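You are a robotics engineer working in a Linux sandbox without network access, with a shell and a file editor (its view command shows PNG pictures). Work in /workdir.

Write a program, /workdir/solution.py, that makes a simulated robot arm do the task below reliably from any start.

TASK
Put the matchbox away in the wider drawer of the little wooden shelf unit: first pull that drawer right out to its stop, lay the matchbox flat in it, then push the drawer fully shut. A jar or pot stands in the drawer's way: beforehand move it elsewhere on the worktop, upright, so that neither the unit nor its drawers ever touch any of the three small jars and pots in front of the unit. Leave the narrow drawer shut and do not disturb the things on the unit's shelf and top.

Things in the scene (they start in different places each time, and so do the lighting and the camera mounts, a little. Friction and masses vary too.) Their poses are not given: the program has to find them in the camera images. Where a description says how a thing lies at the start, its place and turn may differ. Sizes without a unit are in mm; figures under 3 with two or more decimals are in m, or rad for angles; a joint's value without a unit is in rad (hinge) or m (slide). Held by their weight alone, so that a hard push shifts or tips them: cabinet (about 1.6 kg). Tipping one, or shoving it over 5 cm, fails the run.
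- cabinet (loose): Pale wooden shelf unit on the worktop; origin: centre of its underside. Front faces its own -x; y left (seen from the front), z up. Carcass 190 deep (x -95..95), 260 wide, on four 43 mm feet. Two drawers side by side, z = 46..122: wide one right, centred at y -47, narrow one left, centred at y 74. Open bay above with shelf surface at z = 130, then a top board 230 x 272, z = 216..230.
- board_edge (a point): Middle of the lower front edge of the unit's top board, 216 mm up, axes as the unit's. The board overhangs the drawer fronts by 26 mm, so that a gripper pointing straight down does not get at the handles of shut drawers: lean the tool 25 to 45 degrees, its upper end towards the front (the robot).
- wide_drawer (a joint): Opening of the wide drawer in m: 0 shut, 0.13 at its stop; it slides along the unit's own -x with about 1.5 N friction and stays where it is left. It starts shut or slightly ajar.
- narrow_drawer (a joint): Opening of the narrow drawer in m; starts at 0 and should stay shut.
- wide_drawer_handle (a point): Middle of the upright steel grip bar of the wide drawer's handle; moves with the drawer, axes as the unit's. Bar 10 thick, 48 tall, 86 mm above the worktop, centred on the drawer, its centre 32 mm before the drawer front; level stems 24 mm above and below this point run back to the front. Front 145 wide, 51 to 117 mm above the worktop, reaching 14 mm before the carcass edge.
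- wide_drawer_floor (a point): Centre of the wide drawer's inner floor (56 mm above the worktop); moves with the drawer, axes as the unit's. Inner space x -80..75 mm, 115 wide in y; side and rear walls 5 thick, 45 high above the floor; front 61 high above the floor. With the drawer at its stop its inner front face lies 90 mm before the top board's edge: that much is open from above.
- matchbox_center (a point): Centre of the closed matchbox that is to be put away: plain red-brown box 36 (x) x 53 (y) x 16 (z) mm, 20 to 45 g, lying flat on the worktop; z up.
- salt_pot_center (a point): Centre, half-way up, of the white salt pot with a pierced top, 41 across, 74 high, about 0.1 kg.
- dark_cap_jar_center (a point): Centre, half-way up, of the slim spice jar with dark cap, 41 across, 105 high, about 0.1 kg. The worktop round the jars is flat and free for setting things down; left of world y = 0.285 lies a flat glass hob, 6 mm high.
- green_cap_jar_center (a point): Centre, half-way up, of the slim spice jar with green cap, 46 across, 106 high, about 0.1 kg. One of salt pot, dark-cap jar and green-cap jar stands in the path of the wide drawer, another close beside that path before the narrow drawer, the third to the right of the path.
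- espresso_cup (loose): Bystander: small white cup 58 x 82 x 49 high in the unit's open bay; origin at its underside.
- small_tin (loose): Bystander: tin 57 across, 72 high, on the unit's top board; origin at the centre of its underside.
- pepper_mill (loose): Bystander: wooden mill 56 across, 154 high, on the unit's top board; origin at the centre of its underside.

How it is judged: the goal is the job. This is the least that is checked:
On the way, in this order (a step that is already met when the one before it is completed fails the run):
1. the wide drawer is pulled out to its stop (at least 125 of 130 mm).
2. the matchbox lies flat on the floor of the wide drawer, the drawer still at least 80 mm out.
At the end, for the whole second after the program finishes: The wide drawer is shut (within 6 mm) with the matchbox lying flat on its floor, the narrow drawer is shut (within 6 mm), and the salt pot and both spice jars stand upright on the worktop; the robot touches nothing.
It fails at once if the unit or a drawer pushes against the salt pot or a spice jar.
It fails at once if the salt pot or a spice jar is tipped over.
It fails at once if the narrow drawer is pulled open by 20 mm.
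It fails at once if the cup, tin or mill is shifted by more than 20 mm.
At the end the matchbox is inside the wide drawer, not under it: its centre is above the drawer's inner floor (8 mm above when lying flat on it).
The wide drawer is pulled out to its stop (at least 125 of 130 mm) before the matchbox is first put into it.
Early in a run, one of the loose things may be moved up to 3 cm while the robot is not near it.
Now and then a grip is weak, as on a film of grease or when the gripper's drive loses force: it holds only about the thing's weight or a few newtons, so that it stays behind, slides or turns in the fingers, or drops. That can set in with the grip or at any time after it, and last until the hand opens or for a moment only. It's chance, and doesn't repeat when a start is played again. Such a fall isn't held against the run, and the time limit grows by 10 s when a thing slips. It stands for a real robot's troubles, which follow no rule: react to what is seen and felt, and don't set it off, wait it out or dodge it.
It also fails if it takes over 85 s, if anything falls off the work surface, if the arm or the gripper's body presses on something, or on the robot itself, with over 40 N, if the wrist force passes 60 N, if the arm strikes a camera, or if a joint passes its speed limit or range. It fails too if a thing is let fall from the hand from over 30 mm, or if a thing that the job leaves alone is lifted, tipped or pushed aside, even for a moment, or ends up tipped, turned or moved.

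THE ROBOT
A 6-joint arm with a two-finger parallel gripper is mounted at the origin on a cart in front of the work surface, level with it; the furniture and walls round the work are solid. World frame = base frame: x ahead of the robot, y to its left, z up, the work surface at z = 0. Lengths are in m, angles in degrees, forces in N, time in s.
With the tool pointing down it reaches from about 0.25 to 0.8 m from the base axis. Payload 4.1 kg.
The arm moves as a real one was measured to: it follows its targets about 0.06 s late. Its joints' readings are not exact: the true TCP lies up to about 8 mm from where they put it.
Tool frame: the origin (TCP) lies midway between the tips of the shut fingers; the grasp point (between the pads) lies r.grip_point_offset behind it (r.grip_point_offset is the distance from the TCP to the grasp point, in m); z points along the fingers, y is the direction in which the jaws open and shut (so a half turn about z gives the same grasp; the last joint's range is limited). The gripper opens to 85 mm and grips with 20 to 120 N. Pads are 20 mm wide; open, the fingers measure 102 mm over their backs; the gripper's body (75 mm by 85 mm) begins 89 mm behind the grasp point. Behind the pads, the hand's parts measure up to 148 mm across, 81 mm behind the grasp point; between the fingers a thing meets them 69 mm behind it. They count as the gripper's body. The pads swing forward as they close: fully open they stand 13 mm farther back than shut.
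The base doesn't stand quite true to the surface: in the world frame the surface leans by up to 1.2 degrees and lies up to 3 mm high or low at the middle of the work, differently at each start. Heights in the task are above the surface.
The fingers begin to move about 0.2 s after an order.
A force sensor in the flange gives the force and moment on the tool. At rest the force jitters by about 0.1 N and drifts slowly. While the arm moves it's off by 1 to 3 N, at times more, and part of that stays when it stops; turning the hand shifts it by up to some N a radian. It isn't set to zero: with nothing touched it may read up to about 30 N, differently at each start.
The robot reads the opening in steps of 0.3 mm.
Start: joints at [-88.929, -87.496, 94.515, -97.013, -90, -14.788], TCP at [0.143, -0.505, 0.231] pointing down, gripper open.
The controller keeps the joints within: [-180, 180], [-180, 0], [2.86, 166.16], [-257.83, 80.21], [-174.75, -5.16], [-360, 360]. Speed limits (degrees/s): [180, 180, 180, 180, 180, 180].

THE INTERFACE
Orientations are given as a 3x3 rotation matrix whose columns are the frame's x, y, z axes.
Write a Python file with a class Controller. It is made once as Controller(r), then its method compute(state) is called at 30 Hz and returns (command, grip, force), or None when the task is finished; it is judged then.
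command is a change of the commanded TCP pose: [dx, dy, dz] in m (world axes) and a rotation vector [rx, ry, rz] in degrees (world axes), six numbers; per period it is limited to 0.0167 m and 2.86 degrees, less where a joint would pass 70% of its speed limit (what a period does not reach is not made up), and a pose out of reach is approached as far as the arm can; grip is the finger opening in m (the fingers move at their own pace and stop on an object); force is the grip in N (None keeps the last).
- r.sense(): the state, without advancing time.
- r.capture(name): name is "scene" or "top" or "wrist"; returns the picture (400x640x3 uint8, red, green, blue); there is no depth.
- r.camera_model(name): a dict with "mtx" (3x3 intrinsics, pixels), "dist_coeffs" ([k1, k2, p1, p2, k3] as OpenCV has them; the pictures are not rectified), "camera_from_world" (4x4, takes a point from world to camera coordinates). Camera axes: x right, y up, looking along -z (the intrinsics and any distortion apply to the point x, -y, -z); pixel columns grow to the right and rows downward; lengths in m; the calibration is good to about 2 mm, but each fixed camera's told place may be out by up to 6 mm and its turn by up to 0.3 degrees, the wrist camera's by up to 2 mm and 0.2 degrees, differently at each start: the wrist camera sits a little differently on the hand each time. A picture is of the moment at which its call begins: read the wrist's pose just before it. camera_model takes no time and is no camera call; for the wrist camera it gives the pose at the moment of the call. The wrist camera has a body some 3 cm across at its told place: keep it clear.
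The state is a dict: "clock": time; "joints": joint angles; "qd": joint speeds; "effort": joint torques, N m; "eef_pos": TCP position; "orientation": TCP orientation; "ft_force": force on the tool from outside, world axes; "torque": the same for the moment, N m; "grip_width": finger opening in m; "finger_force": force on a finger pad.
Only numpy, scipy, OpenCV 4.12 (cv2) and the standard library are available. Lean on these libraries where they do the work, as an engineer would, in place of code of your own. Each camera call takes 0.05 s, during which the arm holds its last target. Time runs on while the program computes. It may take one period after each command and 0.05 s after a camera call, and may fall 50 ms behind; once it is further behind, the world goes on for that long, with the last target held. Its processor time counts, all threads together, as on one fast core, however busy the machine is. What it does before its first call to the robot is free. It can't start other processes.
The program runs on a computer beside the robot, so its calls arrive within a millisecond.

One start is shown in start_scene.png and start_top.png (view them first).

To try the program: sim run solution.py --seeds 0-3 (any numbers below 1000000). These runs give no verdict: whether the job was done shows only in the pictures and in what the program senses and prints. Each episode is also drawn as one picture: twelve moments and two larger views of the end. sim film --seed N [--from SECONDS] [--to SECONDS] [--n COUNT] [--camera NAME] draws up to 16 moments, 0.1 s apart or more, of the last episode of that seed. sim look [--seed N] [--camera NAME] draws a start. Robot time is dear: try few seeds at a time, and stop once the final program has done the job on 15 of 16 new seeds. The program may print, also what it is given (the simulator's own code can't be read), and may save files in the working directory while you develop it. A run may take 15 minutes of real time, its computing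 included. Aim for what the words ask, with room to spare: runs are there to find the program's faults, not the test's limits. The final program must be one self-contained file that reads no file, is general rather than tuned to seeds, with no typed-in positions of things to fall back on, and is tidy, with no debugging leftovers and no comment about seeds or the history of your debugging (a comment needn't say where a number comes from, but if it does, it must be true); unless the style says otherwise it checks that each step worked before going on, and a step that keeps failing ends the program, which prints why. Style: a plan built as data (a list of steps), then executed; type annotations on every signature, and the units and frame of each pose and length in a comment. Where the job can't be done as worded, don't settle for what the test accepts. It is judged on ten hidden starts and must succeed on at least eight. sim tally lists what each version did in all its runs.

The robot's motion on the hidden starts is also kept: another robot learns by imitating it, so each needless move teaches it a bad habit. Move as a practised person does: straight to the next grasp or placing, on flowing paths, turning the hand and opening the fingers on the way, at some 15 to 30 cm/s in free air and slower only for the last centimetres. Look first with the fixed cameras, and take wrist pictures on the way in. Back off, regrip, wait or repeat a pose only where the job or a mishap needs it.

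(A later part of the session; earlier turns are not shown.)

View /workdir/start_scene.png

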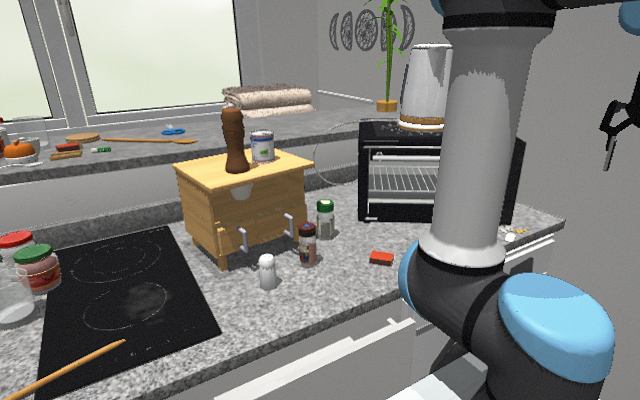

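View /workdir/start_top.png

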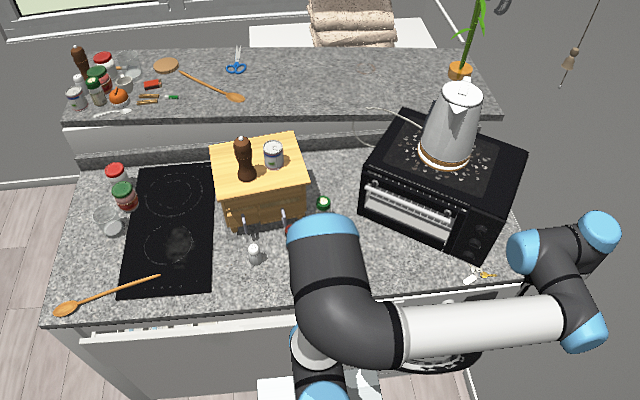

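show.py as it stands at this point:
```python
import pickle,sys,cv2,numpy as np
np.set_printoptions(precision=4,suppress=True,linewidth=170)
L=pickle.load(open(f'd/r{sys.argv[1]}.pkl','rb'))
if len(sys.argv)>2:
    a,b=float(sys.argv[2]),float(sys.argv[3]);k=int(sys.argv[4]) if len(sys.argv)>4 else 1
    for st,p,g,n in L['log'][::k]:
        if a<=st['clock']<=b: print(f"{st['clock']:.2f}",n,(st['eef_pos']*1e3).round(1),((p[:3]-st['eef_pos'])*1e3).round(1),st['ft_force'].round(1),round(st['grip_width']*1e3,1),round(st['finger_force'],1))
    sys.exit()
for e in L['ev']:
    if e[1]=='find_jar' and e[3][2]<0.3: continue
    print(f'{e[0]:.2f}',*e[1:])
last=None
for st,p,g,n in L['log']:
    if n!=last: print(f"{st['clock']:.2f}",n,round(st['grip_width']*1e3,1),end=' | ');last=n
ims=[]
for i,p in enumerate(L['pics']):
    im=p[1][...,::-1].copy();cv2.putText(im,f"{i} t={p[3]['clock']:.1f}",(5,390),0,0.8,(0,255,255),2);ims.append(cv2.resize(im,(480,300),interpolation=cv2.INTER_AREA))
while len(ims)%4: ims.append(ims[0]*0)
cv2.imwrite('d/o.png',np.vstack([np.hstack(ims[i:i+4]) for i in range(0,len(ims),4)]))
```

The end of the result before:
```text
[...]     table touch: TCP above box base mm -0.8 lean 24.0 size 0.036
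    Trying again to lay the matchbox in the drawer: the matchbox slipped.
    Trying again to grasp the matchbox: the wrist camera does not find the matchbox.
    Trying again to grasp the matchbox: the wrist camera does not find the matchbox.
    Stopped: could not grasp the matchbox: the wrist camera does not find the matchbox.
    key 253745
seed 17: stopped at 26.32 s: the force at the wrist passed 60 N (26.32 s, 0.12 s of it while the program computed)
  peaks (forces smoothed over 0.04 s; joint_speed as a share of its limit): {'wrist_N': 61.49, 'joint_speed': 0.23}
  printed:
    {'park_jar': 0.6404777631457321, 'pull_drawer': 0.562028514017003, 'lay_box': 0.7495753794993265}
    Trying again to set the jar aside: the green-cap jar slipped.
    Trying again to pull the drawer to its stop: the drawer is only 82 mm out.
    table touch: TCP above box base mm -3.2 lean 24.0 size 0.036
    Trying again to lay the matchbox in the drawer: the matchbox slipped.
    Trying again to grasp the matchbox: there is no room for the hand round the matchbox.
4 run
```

```bash
cd /workdir; python3 show.py 253745 | grep -v -e grasp_gap -e find_jar; cp d/o.png d/o3.png; echo; python3 show.py 282203 | grep -v -e grasp_gap -e find_jar | tail -32; ls -t pics | head -4
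```

View /workdir/d/o3.png

```bash
cd /workdir; sim film --seed 17 --from 21 --to 26.3 --n 12 --camera wrist;  sim film --seed 14 --from 22 --to 29 --n 8 --camera top
```

```text
0.25 fit_unit 1 (array([ 0.7798,  0.1057, -0.0015,  6.2427,  0.0293, -0.4345,  0.0115]), 0.9) 0.069
0.31 find_box 1 None 0.024
0.31 find_box 1 (array([ 0.4359, -0.322 ,  0.0016]), np.float64(159.7)) 0.017
2.26 find_box 2 (array([ 0.4262, -0.3446,  0.0018]), np.float64(157.9)) 0.02
3.01 fit_unit 3 (array([ 0.7803,  0.1053,  0.008 ,  6.4428,  0.0579, -0.4226,  0.0122]), 0.96) 0.027
3.19 fit_unit 4 (array([ 0.7805,  0.1064,  0.0087,  6.5291,  0.0721, -0.4147,  0.0124]), 0.98) 0.027
4.74 parking_place 5 (array([0.483 , 0.1301, 0.0087]), array([-0.2928,  0.0573, -0.    ])) 0.028
5.19 slide_in_hand 6 0.0 0.011
5.54 slide_in_hand 7 0.0 0.013
5.89 slide_in_hand 8 0.003 0.017
6.03 halt 8 [ 0.5059  0.1151  0.0819  6.5291 25.    ] 0.0
6.06 halt 8 [ 0.5037  0.1177  0.0819  6.5291 25.    ] 0.001
6.06 halt 8 [ 0.5037  0.1177  0.0819  6.5291 25.    ] 0.0
7.53 fit_unit 10 (array([ 0.7796,  0.1082,  0.008 ,  6.6405,  0.0399, -0.4124,  0.0127]), 0.96) 0.033
7.81 fit_unit 11 (array([ 0.7805,  0.1071,  0.0083,  6.5627,  0.0243, -0.3834,  0.0127]), 0.93) 0.042
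10.57 halt 11 [ 0.5238  0.031   0.0783  6.5627 31.    ] 0.001
10.71 fit_unit 13 (array([ 0.7779,  0.107 ,  0.0079,  6.3936,  0.0137, -0.3808,  0.1151]), 0.78) 0.09
11.62 fit_unit 14 (array([ 0.7814,  0.1072,  0.0073,  6.3513, -0.0063, -0.3879,  0.1173]), 0.87) 0.041
11.91 fit_unit 15 (array([ 0.7805,  0.1072,  0.0084,  6.287 , -0.0342, -0.394 ,  0.117 ]), 0.87) 0.037
13.44 halt 15 [ 0.5286  0.0327  0.0784  6.287  31.    ] 0.001
13.44 halt 15 [ 0.5286  0.0327  0.0784  6.287  31.    ] 0.0
13.57 fit_unit 17 (array([ 0.7799,  0.1071,  0.0082,  6.1693, -0.0424, -0.3964,  0.1239]), 0.75) 0.119
14.49 fit_unit 18 (array([ 0.7816,  0.1072,  0.0074,  6.1551, -0.0646, -0.4158,  0.1273]), 0.86) 0.032
14.78 fit_unit 19 (array([ 0.7807,  0.1071,  0.0084,  6.1169, -0.0913, -0.4296,  0.1272]), 0.83) 0.03
16.27 halt 19 [ 0.5248  0.0331  0.0783  6.1169 31.    ] 0.001
16.27 halt 19 [ 0.5248  0.0331  0.0783  6.1169 31.    ] 0.0
16.98 box_grasp 19 (array([  0.4262,  -0.3446,   0.0078, -22.058 ,  24.    ]), 0.036) 0.005
18.66 find_box 20 (array([ 0.4269, -0.3376,  0.0017]), np.float64(159.6)) 0.004
18.66 fit_box 20 (array([ 0.426 , -0.337 ,  0.0119]), 159.0) 0.017
18.66 box_grasp 20 (array([  0.426 ,  -0.337 ,   0.0179, -20.9714,  24.    ]), 0.036) 0.005
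18.88 find_box 21 (array([ 0.4257, -0.3378,  0.0119]), np.float64(159.6)) 0.003
18.88 fit_box 21 (array([ 0.4256, -0.3375,  0.0131]), 159.1) 0.027
18.88 box_grasp 21 (array([  0.4256,  -0.3375,   0.0191, -20.9246,  24.    ]), 0.036) 0.004
20.91 halt 21 [  0.4257  -0.3376   0.0123 -20.9246  24.    ] 0.001
20.91 halt 21 [  0.4257  -0.3376   0.0123 -20.9246  24.    ] 0.0
23.57 halt 21 [ 0.5798 -0.0437  0.161   0.4239 24.    ] 0.001
24.49 find_box 22 None 0.004
24.54 find_box 23 None 0.004
24.59 find_box 24 None 0.016
24.69 fit_unit 26 (array([ 0.7793,  0.1069,  0.0083,  5.9934, -0.0933, -0.4218,  0.1286]), 0.78) 0.068
24.69 find_box 26 (array([ 0.5807, -0.0315,  0.0088]), np.float64(141.0)) 0.013
24.69 box_grasp 26 (array([ 0.5807, -0.0315,  0.0148, 50.9934, 32.    ]), 0.053) 0.003
26.07 find_box 27 None 0.004
26.36 find_box 28 None 0.004
26.91 find_box 29 None 0.016
27.01 fit_unit 31 (array([ 0.7789,  0.1069,  0.0082,  5.9471, -0.0898, -0.4181,  0.1289]), 0.87) 0.074
27.01 find_box 31 (array([ 0.5792, -0.0316,  0.0087]), np.float64(140.9)) 0.014
27.01 box_grasp 31 (array([ 0.5792, -0.0316,  0.0147, 50.9471, 32.    ]), 0.053) 0.004
27.36 find_box 32 None 0.003
27.64 find_box 33 None 0.002
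28.19 find_box 34 None 0.021
28.29 fit_unit 36 (array([ 0.7786,  0.1068,  0.008 ,  5.918 , -0.0863, -0.4152,  0.1288]), 0.88) 0.073
28.29 find_box 36 (array([ 0.5798, -0.0314,  0.0085]), np.float64(140.9)) 0.015
28.29 box_grasp 36 (array([ 0.5798, -0.0314,  0.0145, 50.918 , 32.    ]), 0.053) 0.003
28.64 find_box 37 None 0.005
28.93 find_box 38 None 0.006
0.00 survey 85.5 | 0.34 grasp_jar 85.5 | 4.69 park_jar 43.5 | 6.76 grasp_handle 74.1 | 8.84 pull_drawer 8.0 | 11.28 withdraw 36.0 | 11.31 grasp_handle 36.0 | 12.94 pull_drawer 8.0 | 14.14 grasp_handle 36.0 | 15.81 pull_drawer 8.0 | 16.98 grasp_box 36.0 | 21.68 lay_box 35.0 | 24.44 grasp_box 45.8 | 26.31 withdraw 79.0 | 26.86 grasp_box 79.0 | 27.59 withdraw 79.0 | 28.14 grasp_box 79.0 | 28.88 None 79.0 | 

20.44 fit_box 26 (array([ 0.4659, -0.2108,  0.0084]), 133.4) 0.026
20.44 box_grasp 26 (array([  0.4659,  -0.2108,   0.0144, -46.5898,  24.    ]), 0.036) 0.005
22.57 halt 26 [  0.466   -0.2108   0.0063 -46.5898  24.    ] 0.001
22.57 halt 26 [  0.466   -0.2108   0.0063 -46.5898  24.    ] 0.0
24.84 halt 26 [ 0.5351 -0.0431  0.1591 -7.4362 24.    ] 0.001
25.79 find_box 27 None 0.003
25.84 find_box 28 None 0.004
25.89 find_box 29 None 0.02
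25.99 fit_unit 31 (array([ 0.7182,  0.1053,  0.0054,  8.154 , -0.3301, -0.3123,  0.13  ]), 0.77) 0.09
25.99 find_box 31 None 0.019
25.99 find_box 31 None 0.019
26.98 find_box 32 None 0.02
27.07 fit_unit 34 (array([ 0.7179,  0.1067,  0.0053,  8.1539, -0.335 , -0.324 ,  0.1297]), 0.89) 0.075
27.07 find_box 34 None 0.016
27.07 find_box 34 None 0.014
27.12 find_box 35 None 0.02
27.23 fit_unit 37 (array([ 0.7176,  0.1078,  0.0051,  8.1484, -0.3377, -0.3307,  0.1296]), 0.89) 0.081
27.23 find_box 37 None 0.015
27.23 find_box 37 None 0.013
27.81 find_box 38 None 0.016
27.91 fit_unit 40 (array([ 0.7174,  0.1086,  0.005 ,  8.1488, -0.339 , -0.3361,  0.1296]), 0.88) 0.064
27.91 find_box 40 None 0.012
27.91 find_box 40 None 0.013
27.96 find_box 41 None 0.019
28.06 fit_unit 43 (array([ 0.7172,  0.1092,  0.0049,  8.148 , -0.3414, -0.339 ,  0.1296]), 0.88) 0.078
28.06 find_box 43 None 0.017
28.06 find_box 43 None 0.017
28.64 find_box 44 None 0.018
28.74 fit_unit 46 (array([ 0.717 ,  0.1096,  0.0048,  8.1491, -0.3431, -0.3421,  0.1295]), 0.88) 0.077
28.74 find_box 46 None 0.015
28.74 find_box 46 None 0.013
0.00 survey 85.5 | 0.30 grasp_jar 85.5 | 4.52 park_jar 39.1 | 6.38 grasp_jar 68.9 | 8.82 park_jar 39.1 | 11.36 grasp_handle 68.9 | 13.47 pull_drawer 8.0 | 15.41 grasp_handle 36.0 | 17.07 pull_drawer 8.0 | 18.68 grasp_box 36.0 | 23.38 lay_box 35.0 | 25.74 grasp_box 45.8 | 28.59 None 45.8 | 
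film_33_17.png
film_33_16.png
film_33_15.png
film_33_14.png
```

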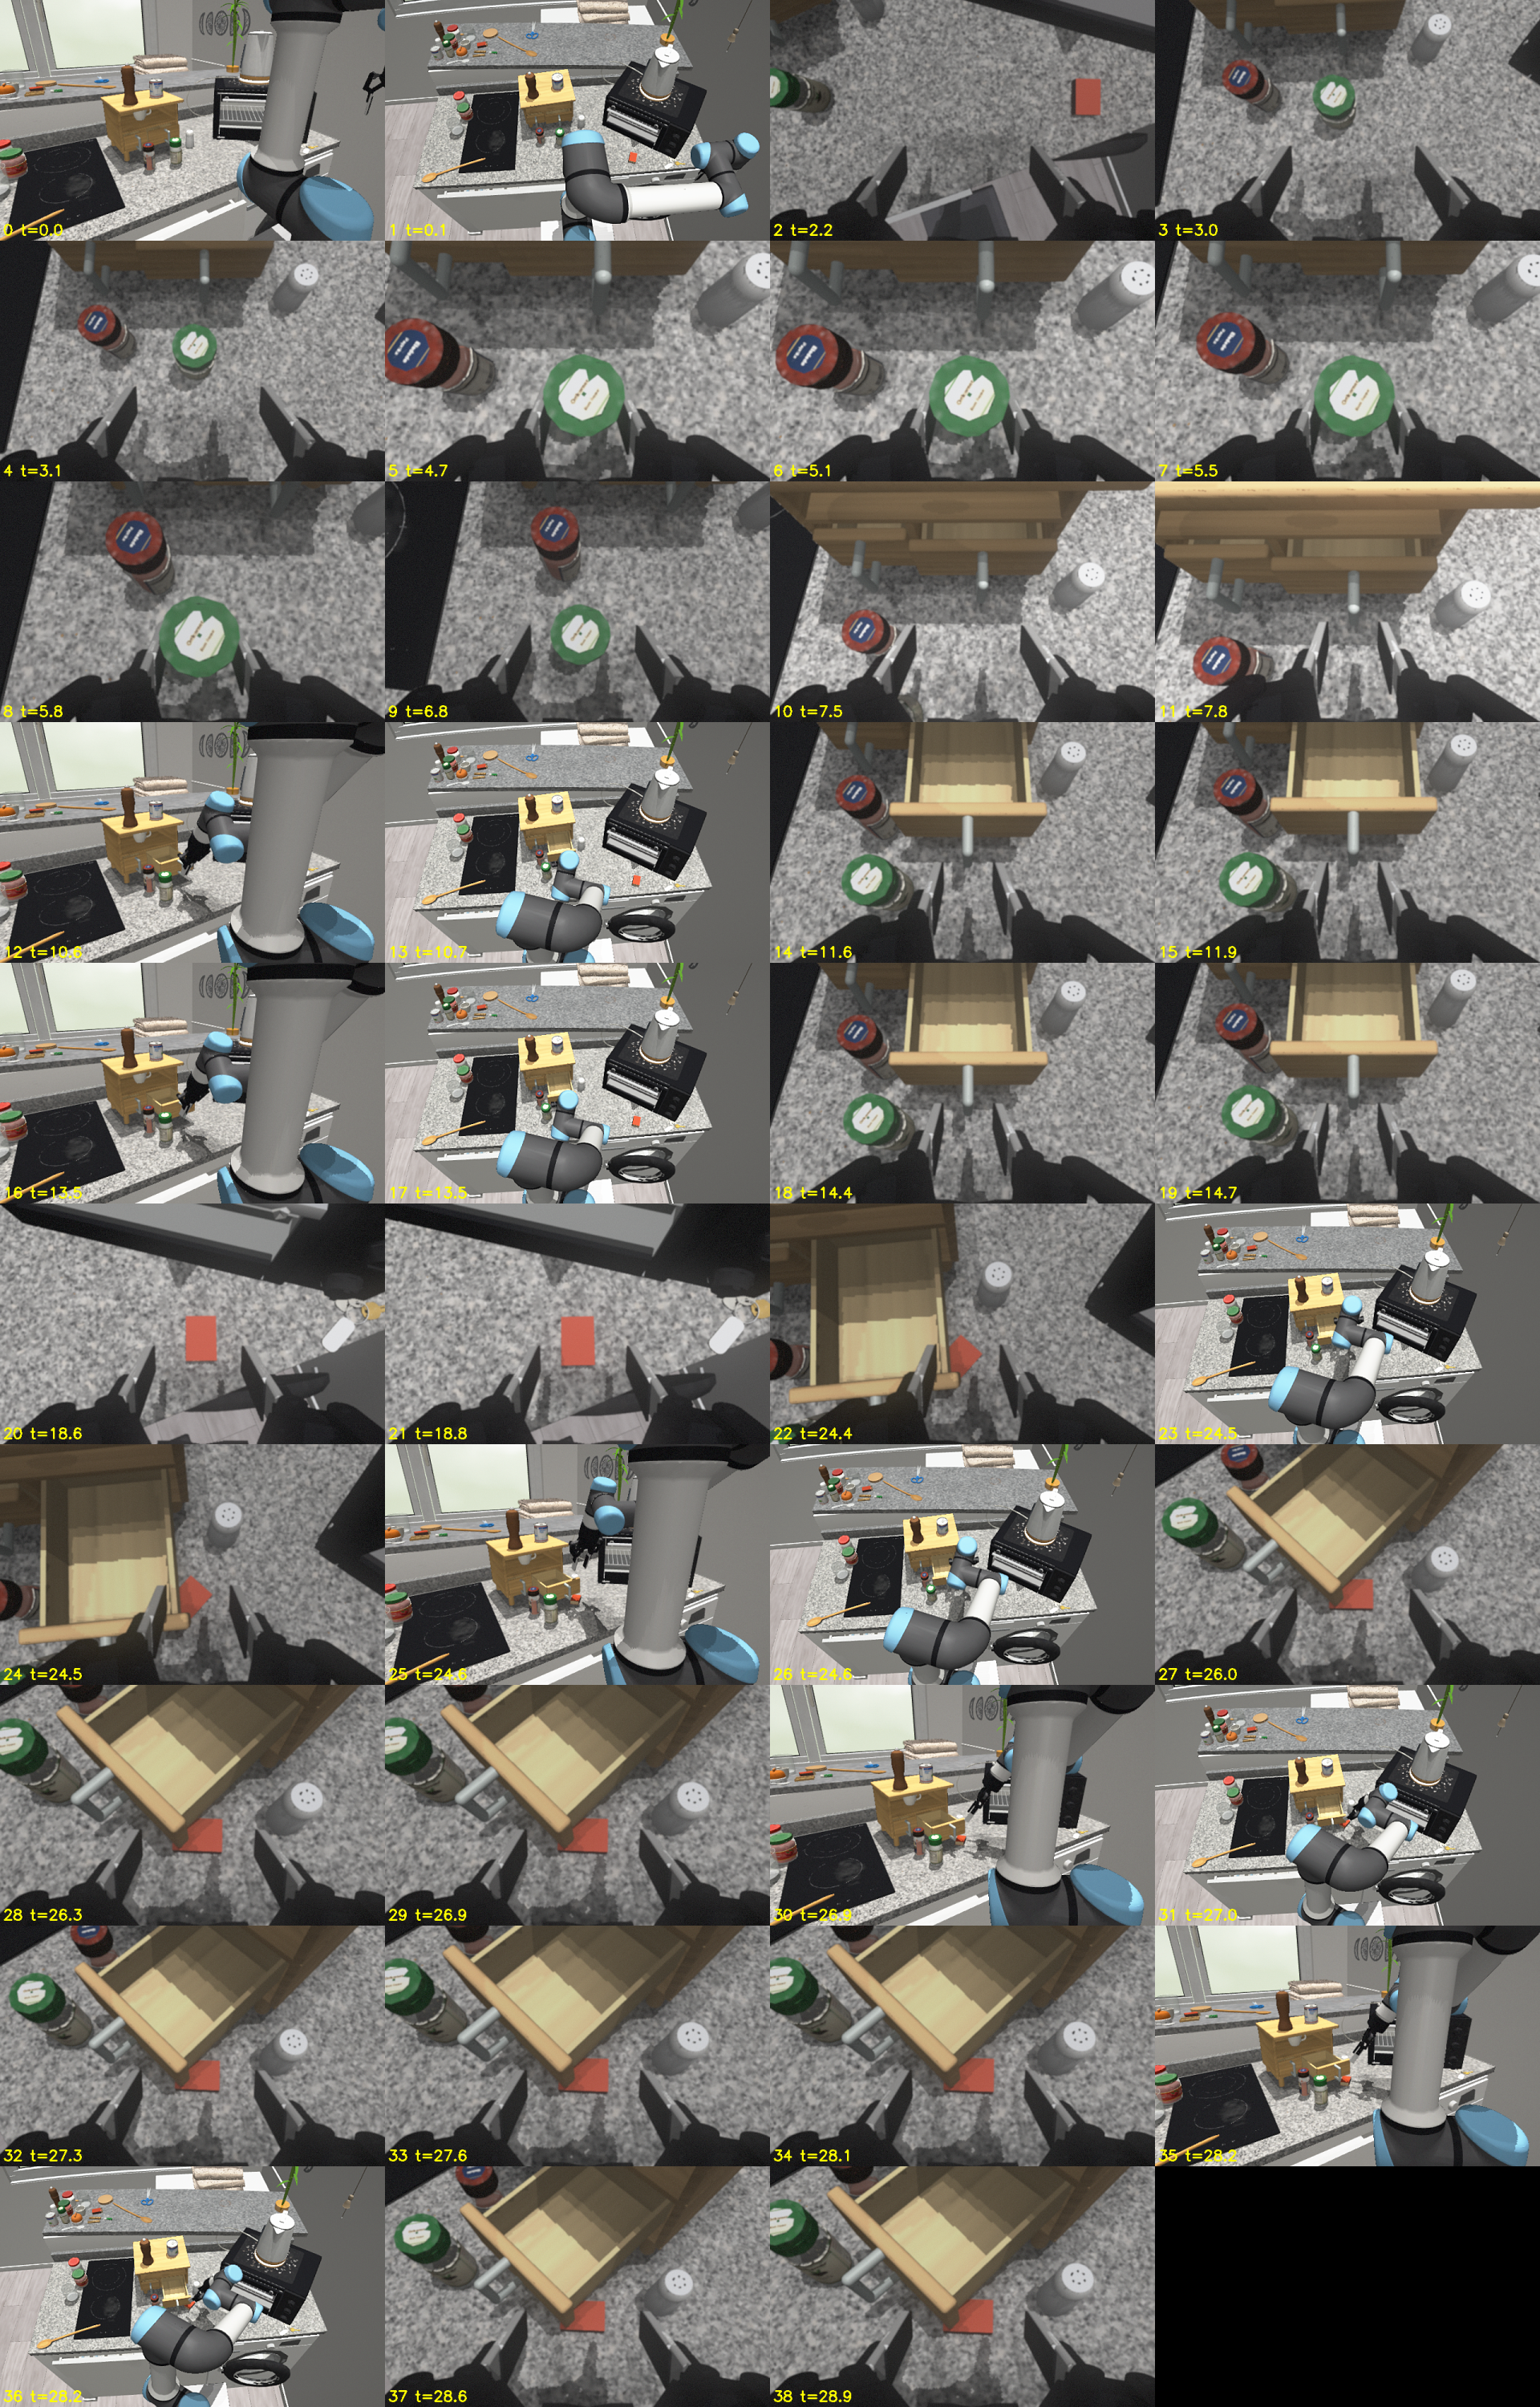

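```text
picture: /workdir/pics/part_0_17.png
picture: /workdir/pics/part_1_14.png
```

View /workdir/pics/part_0_17.png

View /workdir/pics/part_1_14.png

```bash
cd /workdir; python3 show.py 253745 12.8 13.6; python3 show.py 253745 5.6 6.4;  python3 show.py 282203 >/dev/null; python3 -c "
import pickle,cv2,numpy as np
P=pickle.load(open('d/r282203.pkl','rb'))['pics']
cv2.imwrite('d/o.png',np.vstack([np.hstack([P[i][1][...,::-1] for i in r]) for r in ((27,32),(33,34))]))"
```

View /workdir/d/o.png

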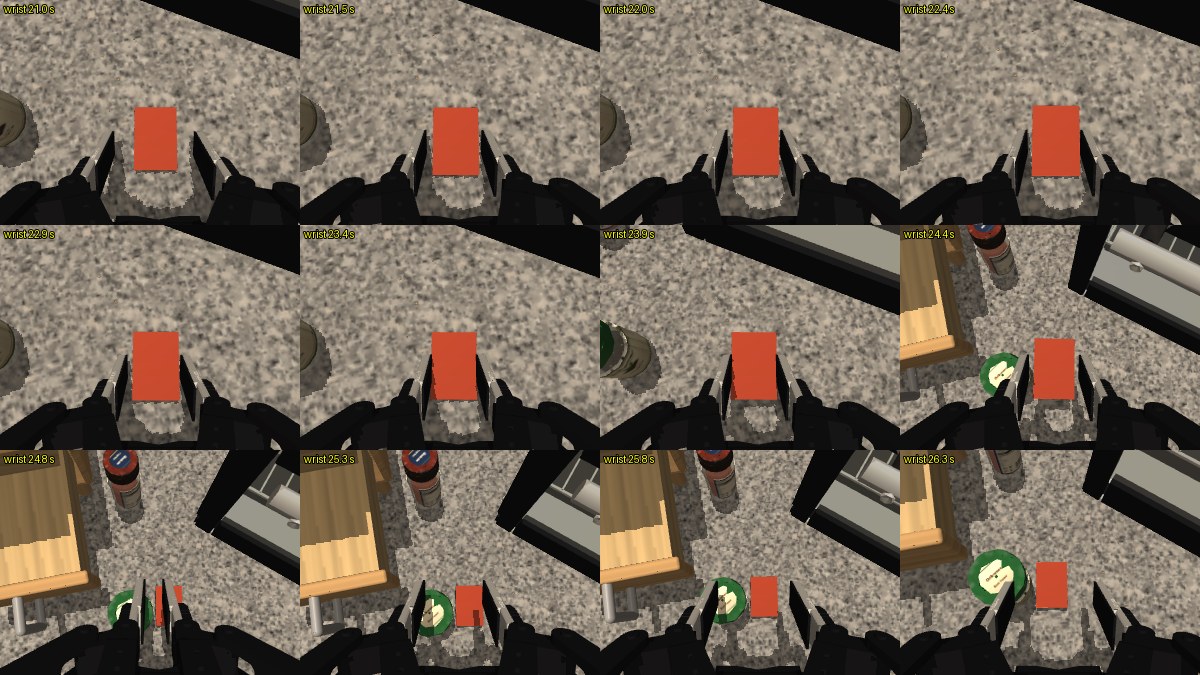

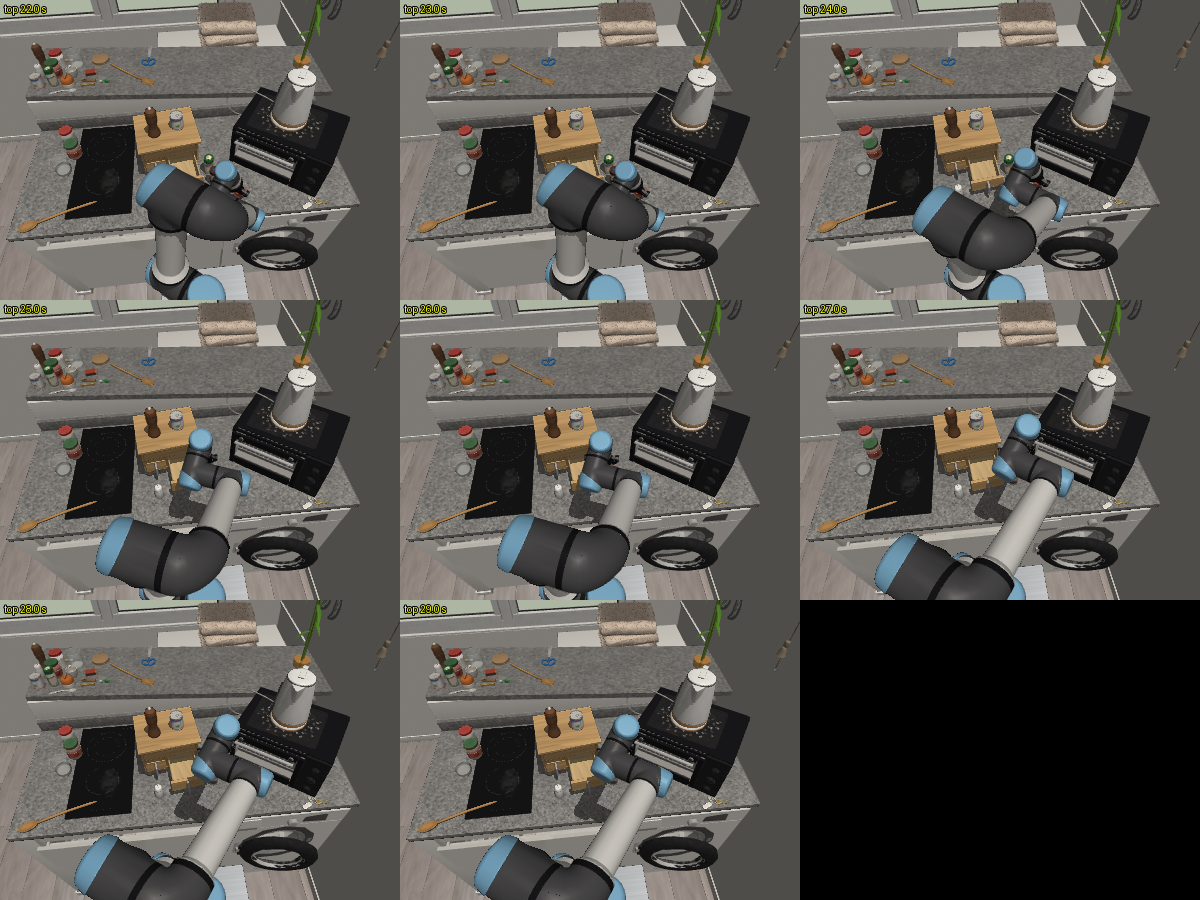

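```text
12.81 grasp_handle [538.7  33.9  78.3] [ 0.  -0.   0.1] [7.4 0.5 6. ] 17.6 0.0
12.84 grasp_handle [538.7  33.9  78.3] [ 0.  -0.   0.1] [7.3 0.5 6.2] 12.7 0.0
12.88 grasp_handle [538.7  33.7  78.4] [-0.   0.1  0. ] [5.4 4.9 9.1] 8.0 30.2
12.91 grasp_handle [538.7  33.8  78.5] [-0.   0.1 -0. ] [6.3 2.  7.3] 8.0 32.0
12.94 pull_drawer [538.7  33.8  78.5] [-0.2  0.1 -0. ] [6.8 1.8 7. ] 8.0 31.9
12.97 pull_drawer [538.7  33.8  78.5] [-0.4  0.  -0. ] [7.6 2.2 6.5] 8.0 31.9
13.01 pull_drawer [538.7  33.8  78.5] [-0.8  0.  -0. ] [8.5 2.2 5.6] 8.0 31.7
13.04 pull_drawer [538.5  33.7  78.5] [-1.2  0.  -0.1] [8.9 1.5 4.9] 8.0 31.7
13.07 pull_drawer [538.2  33.7  78.5] [-1.6 -0.  -0.1] [8.8 1.2 5.1] 8.0 31.7
13.11 pull_drawer [537.8  33.7  78.5] [-2.1 -0.1 -0.1] [8.8 0.9 5. ] 8.0 31.7
13.14 pull_drawer [537.1  33.6  78.5] [-2.6 -0.2 -0.1] [9.2 1.  5.4] 8.0 31.7
13.18 pull_drawer [536.3  33.5  78.4] [-2.9 -0.2 -0. ] [8.9 1.5 5.5] 8.0 31.7
13.21 pull_drawer [535.3  33.4  78.4] [-3.  -0.2 -0. ] [9.1 1.1 5.4] 8.0 31.7
13.24 pull_drawer [534.3  33.3  78.4] [-2.9 -0.2 -0. ] [9.3 1.5 5.1] 8.0 31.7
13.28 pull_drawer [533.2  33.2  78.4] [-2.8 -0.2 -0. ] [9.1 1.5 5.3] 8.0 31.7
13.31 pull_drawer [532.1  33.1  78.4] [-2.6 -0.2 -0.1] [8.8 1.9 4.9] 8.0 31.7
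13.34 pull_drawer [531.1  33.   78.4] [-2.4 -0.2 -0.1] [8.7 1.7 5.2] 8.0 31.7
13.38 pull_drawer [530.2  32.9  78.4] [-2.1 -0.1 -0.1] [8.6 2.  5.4] 8.0 31.7
13.41 pull_drawer [529.4  32.8  78.4] [-2.  -0.1 -0.1] [9.5 1.6 5.3] 8.0 31.7
13.44 pull_drawer [528.6  32.7  78.4] [-0. -0.  0.] [10.   1.9  5.6] 8.0 31.7
13.47 pull_drawer [528.1  32.6  78.4] [ 0.5  0.1 -0.1] [8.2 1.2 6.4] 8.0 31.7
5.61 park_jar [547.7  69.7  82. ] [-9.7 10.5  0. ] [ 8.  -0.6  4.5] 43.0 37.9
5.64 park_jar [544.5  73.1  81.9] [-10.4  11.4   0. ] [7.4 0.  4.3] 43.0 37.9
5.67 park_jar [540.7  77.1  81.8] [-10.6  11.6   0.1] [7.2 1.4 3.8] 43.0 37.9
5.71 park_jar [536.8  81.3  81.8] [-10.6  11.6   0.1] [7.1 0.7 4. ] 43.0 37.9
5.74 park_jar [532.9  85.6  81.7] [-10.6  11.6   0.1] [7.5 0.9 4.3] 43.0 37.9
5.78 park_jar [528.9  89.8  81.7] [-10.6  11.5   0.1] [5.8 0.5 4.7] 43.0 37.9
5.81 park_jar [525.   94.1  81.7] [-10.6  11.5   0.1] [7.2 1.  3.5] 43.0 37.9
5.84 park_jar [521.1  98.3  81.7] [-10.5  11.4   0.1] [7.8 1.3 4.1] 43.0 37.9
5.92 park_jar [514.5 105.6  81.8] [-7.6  8.1 -0.2] [ 8.3 -0.4  6. ] 48.4 0.0
5.96 park_jar [512.5 107.8  81.8] [-9.   9.6 -0.5] [ 8.  -0.1  5.7] 47.1 0.0
5.99 park_jar [509.6 110.9  81.9] [-9.2  9.8 -1. ] [ 9.7 -0.2 13. ] 43.3 33.8
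6.03 park_jar [506.5 114.5  82. ] [-0.6  0.6 -0.1] [ 8.9  0.6 10.6] 43.3 33.6
6.06 park_jar [503.7 117.7  81.9] [ 0. -0.  0.] [ 2.3  6.9 12.5] 43.3 33.8
6.09 park_jar [503.8 117.8  82. ] [-0.1 -0.1 -0.2] [7.2 1.  8.6] 43.3 33.6
6.12 park_jar [504.1 117.4  82.1] [-0.4  0.2 -0.3] [6.8 0.6 6.4] 43.3 33.3
6.16 park_jar [504.  117.6  82.1] [-0.3  0.1 -0.3] [6.7 0.9 7. ] 43.3 33.4
6.19 park_jar [503.9 117.7  82.1] [-0.2  0.  -0.3] [6.8 0.8 7.1] 43.3 33.4
6.22 park_jar [503.9 117.7  82.1] [-0.2 -0.  -0.3] [6.9 0.6 7.2] 43.3 33.4
6.26 park_jar [503.9 117.7  82.1] [-0.2  0.  -0.3] [7.  0.8 7.6] 43.3 33.4
6.29 park_jar [503.7 117.7  82. ] [-0.   0.  -0.1] [6.6 1.3 5.5] 46.9 0.0
6.33 park_jar [503.7 117.7  81.9] [-0.  -0.   0.1] [6.3 0.9 5.8] 51.5 0.0
6.36 park_jar [503.7 117.7  81.9] [-0.1 -0.   0.5] [6.4 1.1 5.8] 56.7 0.0
6.39 park_jar [503.7 117.7  81.9] [-0.2 -0.   1.2] [6.3 0.8 5.5] 61.6 0.0
```

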